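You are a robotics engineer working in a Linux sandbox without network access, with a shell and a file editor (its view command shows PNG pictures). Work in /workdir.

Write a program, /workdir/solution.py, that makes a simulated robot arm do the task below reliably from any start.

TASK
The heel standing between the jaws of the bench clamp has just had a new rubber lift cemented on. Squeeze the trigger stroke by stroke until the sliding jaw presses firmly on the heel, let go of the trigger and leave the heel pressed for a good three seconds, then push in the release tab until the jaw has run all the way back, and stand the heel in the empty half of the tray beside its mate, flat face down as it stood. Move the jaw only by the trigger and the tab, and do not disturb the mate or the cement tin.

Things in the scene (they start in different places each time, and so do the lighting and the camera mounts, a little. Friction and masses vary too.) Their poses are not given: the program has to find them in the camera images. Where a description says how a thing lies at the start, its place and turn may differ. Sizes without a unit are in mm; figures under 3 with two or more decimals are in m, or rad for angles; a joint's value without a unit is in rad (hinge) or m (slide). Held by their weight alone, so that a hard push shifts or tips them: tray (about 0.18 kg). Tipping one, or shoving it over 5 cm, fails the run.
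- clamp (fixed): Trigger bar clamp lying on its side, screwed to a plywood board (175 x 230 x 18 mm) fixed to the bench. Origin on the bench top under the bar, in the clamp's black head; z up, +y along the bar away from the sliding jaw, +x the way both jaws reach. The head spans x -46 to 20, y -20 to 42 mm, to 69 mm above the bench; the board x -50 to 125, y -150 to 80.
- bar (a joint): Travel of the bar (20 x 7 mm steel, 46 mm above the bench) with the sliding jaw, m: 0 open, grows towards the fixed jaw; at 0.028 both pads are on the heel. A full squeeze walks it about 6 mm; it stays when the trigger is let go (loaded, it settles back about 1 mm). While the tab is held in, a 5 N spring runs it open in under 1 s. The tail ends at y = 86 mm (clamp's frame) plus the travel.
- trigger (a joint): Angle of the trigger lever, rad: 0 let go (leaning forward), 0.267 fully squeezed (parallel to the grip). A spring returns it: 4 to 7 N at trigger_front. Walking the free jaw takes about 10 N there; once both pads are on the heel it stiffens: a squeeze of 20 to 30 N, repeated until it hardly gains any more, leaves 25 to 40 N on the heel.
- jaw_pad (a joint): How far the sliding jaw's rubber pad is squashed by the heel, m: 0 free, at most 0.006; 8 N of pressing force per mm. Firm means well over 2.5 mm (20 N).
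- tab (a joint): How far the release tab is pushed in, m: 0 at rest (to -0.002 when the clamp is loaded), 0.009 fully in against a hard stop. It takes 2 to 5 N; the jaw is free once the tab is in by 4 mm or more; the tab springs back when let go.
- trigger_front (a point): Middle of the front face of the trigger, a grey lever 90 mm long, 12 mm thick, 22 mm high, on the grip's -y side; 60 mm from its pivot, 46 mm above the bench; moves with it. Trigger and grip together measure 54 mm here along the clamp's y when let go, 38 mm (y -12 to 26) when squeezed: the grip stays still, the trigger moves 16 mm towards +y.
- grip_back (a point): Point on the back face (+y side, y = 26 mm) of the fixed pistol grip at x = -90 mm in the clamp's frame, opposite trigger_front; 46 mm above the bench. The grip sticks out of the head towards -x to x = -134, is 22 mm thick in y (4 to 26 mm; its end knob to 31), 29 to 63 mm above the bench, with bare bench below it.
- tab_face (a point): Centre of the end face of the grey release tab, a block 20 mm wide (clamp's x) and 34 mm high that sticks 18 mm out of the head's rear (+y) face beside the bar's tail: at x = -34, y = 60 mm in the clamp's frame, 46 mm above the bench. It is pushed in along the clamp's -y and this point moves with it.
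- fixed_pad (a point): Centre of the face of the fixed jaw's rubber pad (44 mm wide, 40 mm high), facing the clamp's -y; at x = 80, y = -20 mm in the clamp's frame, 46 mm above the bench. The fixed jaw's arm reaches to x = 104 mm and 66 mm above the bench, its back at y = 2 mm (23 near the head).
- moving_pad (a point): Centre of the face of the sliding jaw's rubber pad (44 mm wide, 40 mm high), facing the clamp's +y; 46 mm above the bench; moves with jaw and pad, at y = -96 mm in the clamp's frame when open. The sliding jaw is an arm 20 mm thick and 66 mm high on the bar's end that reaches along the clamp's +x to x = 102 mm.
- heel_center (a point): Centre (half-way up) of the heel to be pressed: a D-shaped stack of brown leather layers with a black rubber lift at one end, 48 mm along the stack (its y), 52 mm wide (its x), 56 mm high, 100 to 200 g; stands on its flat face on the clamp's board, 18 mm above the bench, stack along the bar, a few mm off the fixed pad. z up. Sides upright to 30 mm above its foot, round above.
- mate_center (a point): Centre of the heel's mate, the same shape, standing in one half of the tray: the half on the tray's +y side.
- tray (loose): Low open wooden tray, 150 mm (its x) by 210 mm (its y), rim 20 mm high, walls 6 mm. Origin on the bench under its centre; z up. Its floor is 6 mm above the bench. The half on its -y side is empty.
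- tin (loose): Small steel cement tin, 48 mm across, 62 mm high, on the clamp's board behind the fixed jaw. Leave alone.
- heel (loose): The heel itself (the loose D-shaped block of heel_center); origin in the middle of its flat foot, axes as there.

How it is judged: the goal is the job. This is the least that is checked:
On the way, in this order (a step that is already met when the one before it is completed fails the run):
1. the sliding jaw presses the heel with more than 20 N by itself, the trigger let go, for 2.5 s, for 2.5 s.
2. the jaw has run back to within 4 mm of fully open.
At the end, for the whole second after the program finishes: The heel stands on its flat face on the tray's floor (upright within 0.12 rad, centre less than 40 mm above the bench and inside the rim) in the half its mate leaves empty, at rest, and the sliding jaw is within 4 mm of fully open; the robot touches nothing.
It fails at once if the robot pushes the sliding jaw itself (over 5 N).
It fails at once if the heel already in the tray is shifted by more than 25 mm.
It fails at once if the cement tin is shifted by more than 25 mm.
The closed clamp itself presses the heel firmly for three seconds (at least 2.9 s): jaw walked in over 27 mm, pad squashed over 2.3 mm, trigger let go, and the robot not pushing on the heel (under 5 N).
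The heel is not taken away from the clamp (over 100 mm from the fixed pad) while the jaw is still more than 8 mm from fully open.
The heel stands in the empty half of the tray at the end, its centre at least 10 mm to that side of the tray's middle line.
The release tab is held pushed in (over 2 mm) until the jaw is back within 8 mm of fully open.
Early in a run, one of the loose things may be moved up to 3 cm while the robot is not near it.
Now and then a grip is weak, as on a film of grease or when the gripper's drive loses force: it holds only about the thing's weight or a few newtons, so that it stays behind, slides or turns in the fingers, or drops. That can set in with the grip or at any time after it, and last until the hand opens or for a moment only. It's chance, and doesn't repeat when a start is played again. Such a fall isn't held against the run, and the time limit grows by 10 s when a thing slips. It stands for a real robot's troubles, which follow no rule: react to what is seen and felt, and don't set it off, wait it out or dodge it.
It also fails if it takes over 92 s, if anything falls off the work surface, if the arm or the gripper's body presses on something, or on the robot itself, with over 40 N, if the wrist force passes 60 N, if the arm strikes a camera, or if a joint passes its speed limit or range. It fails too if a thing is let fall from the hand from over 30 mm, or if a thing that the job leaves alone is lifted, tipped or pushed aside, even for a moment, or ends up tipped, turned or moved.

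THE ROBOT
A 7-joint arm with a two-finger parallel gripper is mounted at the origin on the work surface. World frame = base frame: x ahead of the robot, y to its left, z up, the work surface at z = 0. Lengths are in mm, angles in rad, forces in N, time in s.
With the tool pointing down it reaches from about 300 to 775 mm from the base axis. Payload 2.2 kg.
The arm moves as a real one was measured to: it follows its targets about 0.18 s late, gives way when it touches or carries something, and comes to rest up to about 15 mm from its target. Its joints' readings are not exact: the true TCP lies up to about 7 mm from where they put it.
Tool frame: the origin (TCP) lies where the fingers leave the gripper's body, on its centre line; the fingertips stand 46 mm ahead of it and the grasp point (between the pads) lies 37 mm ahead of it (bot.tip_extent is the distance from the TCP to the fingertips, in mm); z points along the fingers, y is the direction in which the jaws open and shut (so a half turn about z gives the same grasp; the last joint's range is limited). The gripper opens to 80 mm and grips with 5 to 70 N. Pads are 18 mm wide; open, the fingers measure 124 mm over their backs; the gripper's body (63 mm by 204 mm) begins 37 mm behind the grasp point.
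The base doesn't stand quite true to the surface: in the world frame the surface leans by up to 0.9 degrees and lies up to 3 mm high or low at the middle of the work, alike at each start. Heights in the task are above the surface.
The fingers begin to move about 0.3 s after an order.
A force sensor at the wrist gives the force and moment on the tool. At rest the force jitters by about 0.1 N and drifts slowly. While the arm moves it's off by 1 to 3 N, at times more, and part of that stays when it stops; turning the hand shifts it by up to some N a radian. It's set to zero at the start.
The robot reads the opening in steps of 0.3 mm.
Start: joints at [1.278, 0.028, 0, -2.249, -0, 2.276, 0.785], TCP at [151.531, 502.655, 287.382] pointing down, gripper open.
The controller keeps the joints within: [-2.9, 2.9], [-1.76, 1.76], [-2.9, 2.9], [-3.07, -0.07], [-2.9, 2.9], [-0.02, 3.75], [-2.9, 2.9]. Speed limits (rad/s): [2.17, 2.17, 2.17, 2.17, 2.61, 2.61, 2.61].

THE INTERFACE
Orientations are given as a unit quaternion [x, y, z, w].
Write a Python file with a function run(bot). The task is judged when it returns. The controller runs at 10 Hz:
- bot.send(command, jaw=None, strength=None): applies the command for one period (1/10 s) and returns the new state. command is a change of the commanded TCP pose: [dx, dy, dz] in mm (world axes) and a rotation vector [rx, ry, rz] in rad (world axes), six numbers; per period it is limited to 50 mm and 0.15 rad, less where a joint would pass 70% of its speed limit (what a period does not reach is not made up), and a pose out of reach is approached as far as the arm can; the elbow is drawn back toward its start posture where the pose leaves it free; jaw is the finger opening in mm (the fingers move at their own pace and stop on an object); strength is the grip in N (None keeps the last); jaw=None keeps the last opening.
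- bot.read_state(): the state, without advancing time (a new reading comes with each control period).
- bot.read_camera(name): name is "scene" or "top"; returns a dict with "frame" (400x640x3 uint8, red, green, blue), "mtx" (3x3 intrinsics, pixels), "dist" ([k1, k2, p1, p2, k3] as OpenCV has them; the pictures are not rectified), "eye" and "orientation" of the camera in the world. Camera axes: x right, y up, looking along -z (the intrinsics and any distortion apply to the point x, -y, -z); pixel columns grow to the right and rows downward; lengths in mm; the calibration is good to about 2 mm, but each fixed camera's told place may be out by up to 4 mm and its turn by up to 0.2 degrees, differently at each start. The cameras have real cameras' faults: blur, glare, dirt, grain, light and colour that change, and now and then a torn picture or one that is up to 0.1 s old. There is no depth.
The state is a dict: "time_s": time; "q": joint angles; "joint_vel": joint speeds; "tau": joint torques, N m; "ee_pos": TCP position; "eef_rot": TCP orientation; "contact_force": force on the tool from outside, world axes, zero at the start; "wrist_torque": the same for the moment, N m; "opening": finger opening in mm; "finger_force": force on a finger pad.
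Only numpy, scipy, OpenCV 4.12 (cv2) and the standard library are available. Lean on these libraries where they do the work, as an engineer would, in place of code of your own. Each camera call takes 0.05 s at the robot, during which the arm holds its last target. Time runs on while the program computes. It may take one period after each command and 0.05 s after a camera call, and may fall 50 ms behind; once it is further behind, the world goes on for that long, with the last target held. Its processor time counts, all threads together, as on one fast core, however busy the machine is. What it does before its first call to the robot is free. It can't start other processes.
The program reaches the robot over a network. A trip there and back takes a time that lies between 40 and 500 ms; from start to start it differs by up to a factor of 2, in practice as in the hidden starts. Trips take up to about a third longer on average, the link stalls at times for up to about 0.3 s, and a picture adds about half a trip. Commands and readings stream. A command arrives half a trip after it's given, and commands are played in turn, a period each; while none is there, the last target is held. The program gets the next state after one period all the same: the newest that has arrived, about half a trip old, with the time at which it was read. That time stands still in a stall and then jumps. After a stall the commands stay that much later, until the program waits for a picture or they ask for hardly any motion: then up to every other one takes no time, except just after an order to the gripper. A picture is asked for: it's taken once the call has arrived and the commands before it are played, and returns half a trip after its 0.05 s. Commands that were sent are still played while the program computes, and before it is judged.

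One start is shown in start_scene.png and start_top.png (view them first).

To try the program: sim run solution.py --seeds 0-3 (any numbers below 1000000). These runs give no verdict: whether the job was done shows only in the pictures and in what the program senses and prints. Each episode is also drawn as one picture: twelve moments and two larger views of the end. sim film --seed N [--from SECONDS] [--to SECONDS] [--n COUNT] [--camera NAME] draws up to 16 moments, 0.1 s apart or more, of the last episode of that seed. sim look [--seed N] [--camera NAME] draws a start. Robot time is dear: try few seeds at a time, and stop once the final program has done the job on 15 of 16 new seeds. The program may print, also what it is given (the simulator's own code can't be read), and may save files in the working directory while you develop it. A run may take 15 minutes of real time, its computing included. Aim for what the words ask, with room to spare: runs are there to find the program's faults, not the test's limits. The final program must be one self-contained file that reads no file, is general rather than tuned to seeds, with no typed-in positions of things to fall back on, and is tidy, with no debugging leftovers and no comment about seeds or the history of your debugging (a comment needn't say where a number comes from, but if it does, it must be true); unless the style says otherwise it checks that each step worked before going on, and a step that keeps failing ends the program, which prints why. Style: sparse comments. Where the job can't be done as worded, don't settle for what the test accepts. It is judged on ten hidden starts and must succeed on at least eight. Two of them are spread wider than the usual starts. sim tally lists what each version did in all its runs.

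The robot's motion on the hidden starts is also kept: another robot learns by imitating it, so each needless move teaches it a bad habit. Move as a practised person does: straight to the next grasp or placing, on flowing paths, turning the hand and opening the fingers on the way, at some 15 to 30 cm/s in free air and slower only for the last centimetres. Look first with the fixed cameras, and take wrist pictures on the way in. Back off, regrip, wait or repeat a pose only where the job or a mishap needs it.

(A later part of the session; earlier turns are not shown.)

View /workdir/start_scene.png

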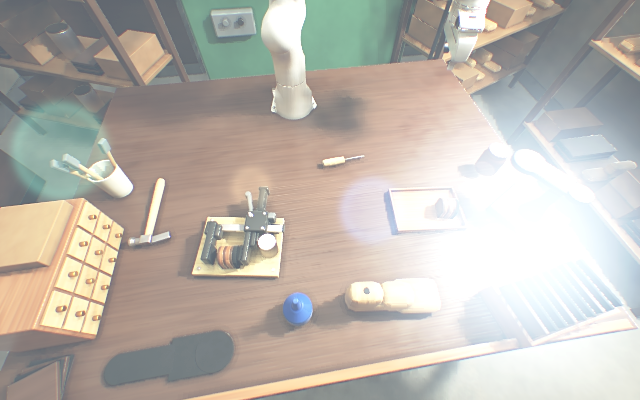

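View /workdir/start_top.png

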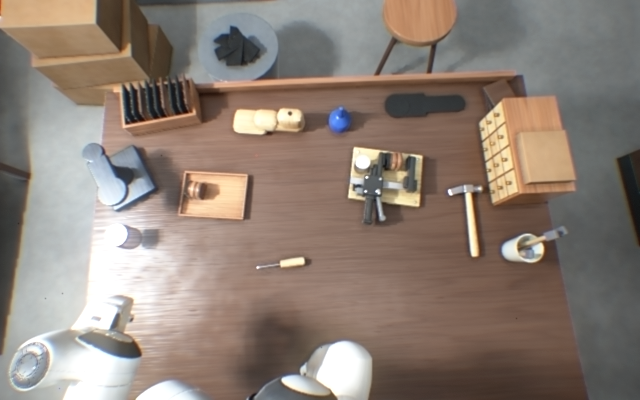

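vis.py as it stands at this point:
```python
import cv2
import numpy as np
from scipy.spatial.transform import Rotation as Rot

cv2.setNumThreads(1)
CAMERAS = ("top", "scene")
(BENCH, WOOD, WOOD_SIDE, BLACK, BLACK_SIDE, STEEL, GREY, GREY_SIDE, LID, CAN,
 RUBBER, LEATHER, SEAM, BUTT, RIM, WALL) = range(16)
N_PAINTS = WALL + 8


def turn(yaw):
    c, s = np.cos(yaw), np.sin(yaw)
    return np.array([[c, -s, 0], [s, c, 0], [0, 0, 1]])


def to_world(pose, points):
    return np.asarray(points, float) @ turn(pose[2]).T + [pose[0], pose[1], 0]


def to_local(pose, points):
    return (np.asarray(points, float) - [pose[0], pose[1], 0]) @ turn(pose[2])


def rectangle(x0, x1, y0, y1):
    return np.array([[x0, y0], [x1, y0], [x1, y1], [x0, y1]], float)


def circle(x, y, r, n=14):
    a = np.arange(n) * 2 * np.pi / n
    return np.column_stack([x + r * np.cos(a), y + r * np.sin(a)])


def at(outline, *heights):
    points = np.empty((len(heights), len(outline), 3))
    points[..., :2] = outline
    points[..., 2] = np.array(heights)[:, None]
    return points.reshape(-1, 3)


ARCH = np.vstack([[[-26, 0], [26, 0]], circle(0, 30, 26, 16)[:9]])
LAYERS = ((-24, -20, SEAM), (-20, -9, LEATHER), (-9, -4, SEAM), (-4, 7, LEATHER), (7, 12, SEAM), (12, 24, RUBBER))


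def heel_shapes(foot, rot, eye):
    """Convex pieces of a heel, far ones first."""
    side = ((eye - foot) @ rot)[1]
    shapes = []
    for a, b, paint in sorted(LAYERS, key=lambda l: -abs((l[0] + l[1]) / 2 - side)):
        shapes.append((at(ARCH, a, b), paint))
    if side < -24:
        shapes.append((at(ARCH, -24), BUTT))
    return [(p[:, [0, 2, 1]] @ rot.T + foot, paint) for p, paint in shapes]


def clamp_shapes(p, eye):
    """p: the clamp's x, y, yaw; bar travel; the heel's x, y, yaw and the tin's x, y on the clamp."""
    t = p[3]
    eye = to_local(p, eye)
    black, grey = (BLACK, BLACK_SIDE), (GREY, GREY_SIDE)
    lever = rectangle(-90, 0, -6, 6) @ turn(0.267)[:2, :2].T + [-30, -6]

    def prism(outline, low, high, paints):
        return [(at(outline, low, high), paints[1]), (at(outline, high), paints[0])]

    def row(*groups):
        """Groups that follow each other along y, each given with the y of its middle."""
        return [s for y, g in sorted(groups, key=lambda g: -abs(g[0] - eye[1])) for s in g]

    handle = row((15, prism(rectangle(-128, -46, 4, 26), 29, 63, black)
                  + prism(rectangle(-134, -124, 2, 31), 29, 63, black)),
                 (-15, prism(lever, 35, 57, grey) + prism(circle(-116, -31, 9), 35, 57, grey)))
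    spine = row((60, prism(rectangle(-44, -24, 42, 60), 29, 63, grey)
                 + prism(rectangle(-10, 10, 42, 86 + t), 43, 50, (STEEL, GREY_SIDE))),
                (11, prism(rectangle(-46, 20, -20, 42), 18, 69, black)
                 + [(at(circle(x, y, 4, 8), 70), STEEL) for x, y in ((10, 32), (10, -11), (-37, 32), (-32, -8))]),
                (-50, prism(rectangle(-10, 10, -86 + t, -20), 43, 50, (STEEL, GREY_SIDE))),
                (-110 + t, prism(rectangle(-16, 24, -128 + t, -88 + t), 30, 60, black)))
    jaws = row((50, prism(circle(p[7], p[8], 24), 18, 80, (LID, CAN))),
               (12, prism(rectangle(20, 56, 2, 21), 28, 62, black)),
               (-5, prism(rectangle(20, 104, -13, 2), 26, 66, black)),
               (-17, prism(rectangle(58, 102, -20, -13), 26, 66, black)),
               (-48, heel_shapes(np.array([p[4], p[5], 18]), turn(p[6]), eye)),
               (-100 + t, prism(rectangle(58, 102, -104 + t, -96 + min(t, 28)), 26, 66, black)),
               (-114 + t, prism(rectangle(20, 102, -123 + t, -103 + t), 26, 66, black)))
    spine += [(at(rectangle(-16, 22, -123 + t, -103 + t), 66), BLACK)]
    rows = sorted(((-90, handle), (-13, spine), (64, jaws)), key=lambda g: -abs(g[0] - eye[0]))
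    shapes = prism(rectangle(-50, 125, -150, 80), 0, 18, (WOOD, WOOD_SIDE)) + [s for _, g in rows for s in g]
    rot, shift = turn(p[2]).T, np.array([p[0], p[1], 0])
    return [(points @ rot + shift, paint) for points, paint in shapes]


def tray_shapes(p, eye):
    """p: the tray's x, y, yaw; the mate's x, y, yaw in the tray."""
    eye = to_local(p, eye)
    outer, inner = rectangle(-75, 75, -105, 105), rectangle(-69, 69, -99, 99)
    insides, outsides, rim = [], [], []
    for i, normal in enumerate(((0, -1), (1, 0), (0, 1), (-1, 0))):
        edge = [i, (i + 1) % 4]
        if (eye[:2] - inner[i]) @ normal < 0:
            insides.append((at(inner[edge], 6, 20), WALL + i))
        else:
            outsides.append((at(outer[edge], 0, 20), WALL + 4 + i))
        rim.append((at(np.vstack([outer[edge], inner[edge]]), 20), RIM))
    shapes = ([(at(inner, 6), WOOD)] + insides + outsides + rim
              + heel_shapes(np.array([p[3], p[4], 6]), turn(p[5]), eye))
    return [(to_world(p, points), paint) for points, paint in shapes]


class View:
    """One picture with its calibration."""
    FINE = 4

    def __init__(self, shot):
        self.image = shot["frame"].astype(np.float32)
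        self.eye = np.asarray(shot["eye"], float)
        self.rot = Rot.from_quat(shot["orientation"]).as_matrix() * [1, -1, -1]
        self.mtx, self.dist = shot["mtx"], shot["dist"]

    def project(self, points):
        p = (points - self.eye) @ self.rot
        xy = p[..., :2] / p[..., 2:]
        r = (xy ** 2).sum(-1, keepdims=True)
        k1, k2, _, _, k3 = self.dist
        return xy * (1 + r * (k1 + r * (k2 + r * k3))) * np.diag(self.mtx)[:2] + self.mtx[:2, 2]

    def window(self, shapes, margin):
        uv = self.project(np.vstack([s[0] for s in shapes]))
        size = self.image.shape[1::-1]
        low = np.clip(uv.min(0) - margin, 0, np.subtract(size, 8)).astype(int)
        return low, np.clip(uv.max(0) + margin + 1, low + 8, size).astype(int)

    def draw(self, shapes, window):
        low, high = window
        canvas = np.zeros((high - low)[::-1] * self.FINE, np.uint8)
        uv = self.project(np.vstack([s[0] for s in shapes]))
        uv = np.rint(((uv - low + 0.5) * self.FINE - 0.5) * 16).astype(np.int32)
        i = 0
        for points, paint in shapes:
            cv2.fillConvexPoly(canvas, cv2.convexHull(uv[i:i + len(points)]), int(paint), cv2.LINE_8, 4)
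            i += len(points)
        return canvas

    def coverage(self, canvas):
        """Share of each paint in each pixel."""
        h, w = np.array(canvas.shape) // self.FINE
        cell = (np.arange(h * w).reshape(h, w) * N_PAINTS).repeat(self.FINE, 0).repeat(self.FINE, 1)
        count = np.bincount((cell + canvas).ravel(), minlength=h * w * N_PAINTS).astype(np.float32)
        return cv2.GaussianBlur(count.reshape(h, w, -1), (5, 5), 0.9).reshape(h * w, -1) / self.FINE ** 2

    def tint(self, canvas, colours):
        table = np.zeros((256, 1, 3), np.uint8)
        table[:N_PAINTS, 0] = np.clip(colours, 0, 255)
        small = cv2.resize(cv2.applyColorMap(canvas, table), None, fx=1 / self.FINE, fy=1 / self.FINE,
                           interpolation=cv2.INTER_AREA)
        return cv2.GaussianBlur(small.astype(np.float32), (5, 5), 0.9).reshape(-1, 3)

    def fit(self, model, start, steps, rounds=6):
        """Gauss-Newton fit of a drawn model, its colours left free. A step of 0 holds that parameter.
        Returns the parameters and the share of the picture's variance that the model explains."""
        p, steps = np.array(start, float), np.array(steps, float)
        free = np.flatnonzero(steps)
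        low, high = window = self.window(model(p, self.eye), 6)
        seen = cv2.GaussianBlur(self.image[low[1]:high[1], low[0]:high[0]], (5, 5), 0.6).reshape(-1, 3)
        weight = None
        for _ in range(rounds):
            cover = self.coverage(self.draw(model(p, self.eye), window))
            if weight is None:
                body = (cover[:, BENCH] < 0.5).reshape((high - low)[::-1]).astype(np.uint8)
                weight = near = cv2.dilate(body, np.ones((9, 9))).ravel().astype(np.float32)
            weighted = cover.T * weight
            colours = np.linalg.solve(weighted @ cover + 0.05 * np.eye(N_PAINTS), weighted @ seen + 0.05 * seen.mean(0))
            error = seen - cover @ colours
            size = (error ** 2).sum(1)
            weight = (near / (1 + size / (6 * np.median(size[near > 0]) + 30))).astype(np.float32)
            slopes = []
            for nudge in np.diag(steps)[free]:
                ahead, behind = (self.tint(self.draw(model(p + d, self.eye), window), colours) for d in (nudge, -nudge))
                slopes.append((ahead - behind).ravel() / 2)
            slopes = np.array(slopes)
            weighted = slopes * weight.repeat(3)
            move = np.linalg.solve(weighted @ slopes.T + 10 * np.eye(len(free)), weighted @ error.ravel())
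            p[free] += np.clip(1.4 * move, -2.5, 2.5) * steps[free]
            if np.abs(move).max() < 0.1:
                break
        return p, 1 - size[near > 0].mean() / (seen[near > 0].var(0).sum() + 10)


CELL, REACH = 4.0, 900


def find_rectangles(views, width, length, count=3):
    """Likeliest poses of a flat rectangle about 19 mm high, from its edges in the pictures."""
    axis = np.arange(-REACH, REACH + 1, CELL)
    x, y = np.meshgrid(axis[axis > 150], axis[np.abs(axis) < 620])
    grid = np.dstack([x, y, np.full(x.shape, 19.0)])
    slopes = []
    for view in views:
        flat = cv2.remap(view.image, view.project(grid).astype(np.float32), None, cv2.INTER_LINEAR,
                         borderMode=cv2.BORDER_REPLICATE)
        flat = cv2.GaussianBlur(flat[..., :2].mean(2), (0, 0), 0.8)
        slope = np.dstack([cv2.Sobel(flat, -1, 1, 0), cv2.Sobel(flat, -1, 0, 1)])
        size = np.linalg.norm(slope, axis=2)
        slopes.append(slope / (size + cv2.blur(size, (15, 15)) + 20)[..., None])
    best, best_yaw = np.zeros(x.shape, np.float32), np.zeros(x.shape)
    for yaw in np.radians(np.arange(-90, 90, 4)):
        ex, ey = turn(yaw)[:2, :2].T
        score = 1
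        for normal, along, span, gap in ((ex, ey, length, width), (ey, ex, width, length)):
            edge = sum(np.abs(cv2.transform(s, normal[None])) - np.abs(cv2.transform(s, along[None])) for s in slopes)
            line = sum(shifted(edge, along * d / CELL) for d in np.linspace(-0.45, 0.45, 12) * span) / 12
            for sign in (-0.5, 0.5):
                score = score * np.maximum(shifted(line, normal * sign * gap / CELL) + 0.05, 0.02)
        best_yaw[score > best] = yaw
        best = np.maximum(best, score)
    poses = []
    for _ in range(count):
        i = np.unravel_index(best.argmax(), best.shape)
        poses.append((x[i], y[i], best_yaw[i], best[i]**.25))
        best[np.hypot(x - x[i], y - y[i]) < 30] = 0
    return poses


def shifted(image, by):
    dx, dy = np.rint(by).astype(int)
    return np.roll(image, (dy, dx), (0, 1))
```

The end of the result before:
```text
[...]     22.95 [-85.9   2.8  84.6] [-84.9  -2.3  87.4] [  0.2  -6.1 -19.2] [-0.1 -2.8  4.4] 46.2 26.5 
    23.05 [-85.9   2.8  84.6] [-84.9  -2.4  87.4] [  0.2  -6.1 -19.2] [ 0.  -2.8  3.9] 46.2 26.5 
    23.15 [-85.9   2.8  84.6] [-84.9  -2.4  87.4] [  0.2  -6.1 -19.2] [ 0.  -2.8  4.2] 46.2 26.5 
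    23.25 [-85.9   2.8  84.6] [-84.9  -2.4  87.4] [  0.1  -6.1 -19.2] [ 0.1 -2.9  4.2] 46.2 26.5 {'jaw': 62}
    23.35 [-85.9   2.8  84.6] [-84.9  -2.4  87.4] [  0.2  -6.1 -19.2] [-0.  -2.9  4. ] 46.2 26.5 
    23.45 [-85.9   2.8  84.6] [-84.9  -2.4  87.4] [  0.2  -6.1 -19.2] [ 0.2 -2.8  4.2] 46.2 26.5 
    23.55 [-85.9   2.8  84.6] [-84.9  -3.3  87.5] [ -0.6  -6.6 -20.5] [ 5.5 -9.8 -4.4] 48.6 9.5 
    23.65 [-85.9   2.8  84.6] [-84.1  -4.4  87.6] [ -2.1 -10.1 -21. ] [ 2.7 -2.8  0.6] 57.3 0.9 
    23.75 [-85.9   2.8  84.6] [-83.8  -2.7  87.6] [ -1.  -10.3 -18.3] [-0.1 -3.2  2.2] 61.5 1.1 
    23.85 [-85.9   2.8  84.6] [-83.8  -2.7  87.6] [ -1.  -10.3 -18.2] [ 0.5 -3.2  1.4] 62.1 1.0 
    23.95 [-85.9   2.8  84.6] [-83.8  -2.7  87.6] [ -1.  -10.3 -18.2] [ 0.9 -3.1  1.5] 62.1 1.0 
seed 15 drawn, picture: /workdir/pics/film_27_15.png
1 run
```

```bash
cd /workdir; cat > arm.py <<'E'


class Failure(Exception):
    pass


def pointing_down(yaw):
    return Rot.from_euler("z", yaw) * Rot.from_euler("x", np.pi)


def timed_path(points, speed, end_speed, corner, turn_angle):
    """Samples, one per period, of a path with rounded corners, and the share of the turn done at each."""
    points = np.array(points, float)
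    knots = [points[0]]
    for a, b, c in zip(points, points[1:], points[2:]):
        before, after = (b + (n - b) * min(share, corner / (np.linalg.norm(n - b) + 1e-6))
                         for n, share in ((a, 0.5), (c, 0.5)))
        u = np.linspace(0, 1, 24)[:, None]
        knots.extend((1 - u) ** 2 * before + 2 * u * (1 - u) * b + u ** 2 * after)
    knots = np.array(knots + [points[-1]])
    run = np.r_[0, np.cumsum(np.linalg.norm(np.diff(knots, axis=0), axis=1) + 1e-6)]
    s, ds = np.linspace(0, run[-1], int(run[-1] / 3) + 5, retstep=True)
    path = interp1d(run, knots, axis=0)(s)
    first, last = (0.5 * np.linalg.norm(points[i] - points[i - 1]) * (len(points) > 2) for i in (1, -1))
    first *= len(points) > 3
    u = np.clip((s - first) / (s[-1] - first - last), 0, 1)
    turned = (u + u * u * (3 - 2 * u)) / 2
    bend = np.linalg.norm(np.gradient(np.gradient(path, ds, axis=0), ds, axis=0), axis=1)
    v = np.minimum.reduce([np.where(s > s[-1] - 30, end_speed, speed), np.sqrt(ACCELERATION / (bend + 1e-9)),
                           TURN_RATE / (turn_angle * np.gradient(turned, ds) + 1e-9)])
    v[0] = v[-1] = 0
    v = np.sqrt((v ** 2 + 2 * ACCELERATION * np.abs(s - s[:, None])).min(1))
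    t = np.r_[0, np.cumsum(2 * ds / (v[1:] + v[:-1]))]
    ticks = np.linspace(0, t[-1], int(np.ceil(t[-1] / PERIOD)) + 1)[1:]
    return interp1d(t, path, axis=0)(ticks), np.interp(ticks, t, turned)


PERIOD, ACCELERATION, TURN_RATE = 0.1, 450.0, 1.2
UP = np.array([0.0, 0.0, 1.0])


class Arm:
    """Streams poses of the grasp point and trims off the arm's standing error."""
    GRASP = np.array([0, 0, 37.0])

    def __init__(self, bot):
        self.bot = bot
        self.take(bot.read_state())
        self.goal, self.rot = self.pos, Rot.from_quat(self.state["eef_rot"])
        self.sent = np.array(self.state["ee_pos"])
        self.trim = np.zeros(3)
        self.recent = deque([self.goal] * 5, maxlen=5)

    def take(self, state):
        self.state, self.time = state, state["time_s"]
        self.pos = state["ee_pos"] + Rot.from_quat(state["eef_rot"]).apply(self.GRASP)
        self.force, self.torque = np.array(state["contact_force"]), np.array(state["wrist_torque"])
        self.opening, self.pinch = state["opening"], state["finger_force"]

    def step(self, goal=None, rot=None, trim=False, **grip):
        goal = self.goal if goal is None else goal
        rot = self.rot if rot is None else rot
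        target = goal + self.trim - rot.apply(self.GRASP)
        then = self.time
        self.take(self.bot.send(np.r_[target - self.sent, (rot * self.rot.inv()).as_rotvec()], **grip))
        self.goal, self.rot, self.sent = goal, rot, target
        if trim and self.time > then:
            trail = interp1d(range(5), np.array(self.recent), axis=0)(np.linspace(0, 4, 81)) - self.pos
            error = trail[np.linalg.norm(trail, axis=1).argmin()]
            self.trim = np.clip(self.trim + 0.2 * error, -18, 18)
        self.recent.append(goal)

    def move(self, points, rot=None, speed=280, end_speed=80, corner=45, stop=None, **grip):
        """Follows the points without halting. Returns False if stop() cut the move short."""
        start = self.rot
        swing = ((start if rot is None else rot) * start.inv()).as_rotvec()
        for goal, share in zip(*timed_path([self.goal, *points], speed, end_speed, corner, np.linalg.norm(swing))):
            self.step(goal, Rot.from_rotvec(share * swing) * start, True, **grip)
            grip = {}
            if stop and stop():
                return False
        return True

    def arrive(self, tolerance=3.0, stop=None):
        for _ in range(12):
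            if np.linalg.norm(self.pos - self.goal) < tolerance:
                break
            self.step(trim=True)
            if stop and stop():
                return False
        return True
E
sed -i 's/^import cv2/from collections import deque\n\nimport cv2/; s/^from scipy.spatial/from scipy.interpolate import interp1d\nfrom scipy.spatial/' vis.py
cat > e2_tail.py <<'E'

import pickle
def run(bot):
    np.set_printoptions(precision=1,suppress=True,linewidth=200)
    shots={n:[bot.read_camera(n)] for n in CAMERAS}
    V=[View(shots[n][0]) for n in CAMERAS]
    b=find_rectangles(V,175,230,1)[0];o=to_world(b,[-37.5,35,0])
    CC=np.array([v.fit(clamp_shapes,[o[0],o[1],b[2],0,80,-48,0,72,50],[1.5,1.5,.015,2,2,2,.06,3,3],8)[0] for v in V]);C=CC.mean(0)
    T=find_rectangles(V,150,210,1)[0]
    print(C[:2],'scene-top',to_local(CC[0],[*CC[1][:2],0]),T[:2])
    a=Arm(bot);W=lambda *p:to_world(C,p)
    def touch(d):
        a.arrive();[a.step() for _ in range(3)];f=a.force;g=a.goal;d=turn(C[2])@d
        for i in range(30):
            a.step(a.goal+1.5*d)
            if (f-a.force)@d>4:break
        p=a.pos;a.move([g]);return p
    a.move([W(-158,15,120),W(-158,15,50)],pointing_down(C[2]),jaw=0,stop=lambda:a.pos[2]<100 and print('   ',to_local(C,a.pos),a.trim))
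    print('x',to_local(C,touch([1,0,0]))[0]+134+9)
    a.move([W(-158,15,100),W(-13,11,100),W(-13,11,90)])
    print('z head',touch([0,0,-1])[2]-9.2-69)
    a.move([W(-13,11,100),W(-38,88,100),W(-38,88,52)]);a.arrive()
    for n in CAMERAS: shots[n].append(bot.read_camera(n))
    print('y tab',to_local(C,touch([0,-1,0]))[1])
    a.move([W(-38,88,120),to_world(T,[0,-50,120]),to_world(T,[0,-50,28])])
    print('z tray',touch([0,0,-1])[2]-9.2-6)
    pickle.dump(shots,open('data/se2_%d.pkl'%b[0],'wb'))
E
cat vis.py arm.py e2_tail.py > e2.py; sim run e2.py --seeds 0-5; ls data | grep e2
```

```text
seed 0: ran (22.64 s, 0.37 s of it while the program computed)
  peaks (forces smoothed over 0.04 s; joint_speed as a share of its limit): {'wrist_N': 11.08, 'joint_speed': 0.28}
  printed:
    [509.7 -45. ] scene-top [-6.2 -4.3  0. ] (np.float64(620.0), np.float64(192.0))
        [-168.4   13.3   99.6] [ 6.4  2.4 -2.6]
        [-165.2   14.2   88.2] [ 7.7  1.9 -2.5]
        [-163.3   15.7   77.9] [ 8.5  1.3 -2.5]
        [-161.8   16.9   69.1] [ 9.   0.6 -2.5]
        [-160.3   17.4   61.5] [ 9.2 -0.1 -2.5]
    x 4.275972955791076
    z head 4.244048415197923
    y tab 70.81799520166042
    z tray 8.82531526246844
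seed 1: ran (29.05 s, 0.48 s of it while the program computed)
  peaks (forces smoothed over 0.04 s; joint_speed as a share of its limit): {'wrist_N': 13.32, 'joint_speed': 0.69}
  printed:
    [ 504.2 -168.8] scene-top [-1.3 -6.9  0. ] (np.float64(552.0), np.float64(396.0))
        [-163.5   43.5   97.4] [ 8.7 -4.6 11.3]
        [-161.3   40.1   95.2] [ 9.9 -8.7 12.9]
        [-161.3   34.2   93.7] [ 11.1 -12.3  12.8]
        [-161.8   28.6   91.9] [ 12.2 -14.8  10.9]
    x -0.4884918724935119
    z head 3.013486798598464
    y tab 63.532254208915454
    z tray 4.215400656788862
seed 2: ran (25.93 s, 0.88 s of it while the program computed)
  peaks (forces smoothed over 0.04 s; joint_speed as a share of its limit): {'wrist_N': 9.41, 'joint_speed': 0.27}
  printed:
    [ 570.2 -202.3] scene-top [-11.3  -1.4   0. ] (np.float64(404.0), np.float64(348.0))
        [-166.1   19.9   99.8] [ 7.9  3.7 -3.1]
        [-163.8   19.7   87.9] [ 8.2  2.3 -3.1]
        [-163.    19.9   77.2] [ 8.4  0.9 -3.1]
        [-162.4   20.    68.4] [ 8.5 -0.4 -3.1]
        [-161.4   19.3   61. ] [ 8.5 -1.5 -3.1]
    x 1.5238401656520182
    z head 6.255082061763588
    y tab 70.03974102286809
    z tray 0.8199803351424926
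seed 3: ran (24.71 s, 0.41 s of it while the program computed)
  peaks (forces smoothed over 0.04 s; joint_speed as a share of its limit): {'wrist_N': 9.48, 'joint_speed': 0.41}
  printed:
    [ 519.5 -115.5] scene-top [-2.   3.8  0. ] (np.float64(436.0), np.float64(352.0))
        [-164.4   21.3   99.1] [ 6.3  0.5 -1.2]
        [-161.7   20.7   88.4] [ 6.8 -0.7 -1.2]
        [-160.    21.2   78.6] [ 7.  -2.  -1.2]
        [-158.9   21.    70. ] [ 7.  -3.2 -1.1]
        [-158.2   19.7   62.4] [ 6.9 -4.1 -1.2]
    x 1.29479697046051
    z head 5.24293485614389
    y tab 70.9327673890746
    z tray 0.7682997349070284
seed 4: ran (24.63 s, 0.28 s of it while the program computed)
  peaks (forces smoothed over 0.04 s; joint_speed as a share of its limit): {'wrist_N': 10.62, 'joint_speed': 0.25}
  printed:
    [586.1 -31.6] scene-top [1.1 2.9 0. ] (np.float64(476.0), np.float64(280.0))
        [-164.7   17.9   99.7] [ 8.1  4.7 -3.4]
        [-162.    18.1   87.7] [ 8.6  3.9 -3.3]
        [-160.8   19.    76.9] [ 8.9  3.  -3.3]
        [-160.1   19.7   67.9] [ 9.   2.  -3.3]
        [-159.2   19.4   60.3] [ 9.   1.1 -3.3]
    x 6.388288879632682
    z head 4.011753121080616
    y tab 74.13574047266417
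    z tray 8.183298657189606
seed 5: ran (25.02 s, 0.54 s of it while the program computed)
  peaks (forces smoothed over 0.04 s; joint_speed as a share of its limit): {'wrist_N': 8.61, 'joint_speed': 0.25}
  printed:
    [ 592.3 -140.4] scene-top [-4.2 -1.1  0. ] (np.float64(612.0), np.float64(228.0))
        [-164.3   19.    97.6] [ 8.8  4.6 -3.7]
        [-162.3   19.1   85.9] [ 9.   3.5 -3.6]
        [-161.9   19.7   75.8] [ 9.1  2.2 -3.6]
        [-161.4   20.    67.5] [ 9.1  1.  -3.5]
        [-160.6   19.5   60.3] [ 9.  -0.  -3.6]
    x 2.5199063534858794
    z head 5.36821124415232
    y tab 71.50058029133353
    z tray 1.563976194715817
seed 0 drawn, picture: /workdir/pics/film_33_0.png
seed 1 drawn, picture: /workdir/pics/film_33_1.png
seed 2 drawn, picture: /workdir/pics/film_33_2.png
seed 3 drawn, picture: /workdir/pics/film_33_3.png
seed 4 drawn, picture: /workdir/pics/film_33_4.png
seed 5 drawn, picture: /workdir/pics/film_33_5.png
6 run
se2_524.pkl
se2_548.pkl
se2_576.pkl
se2_600.pkl
se2_612.pkl
```

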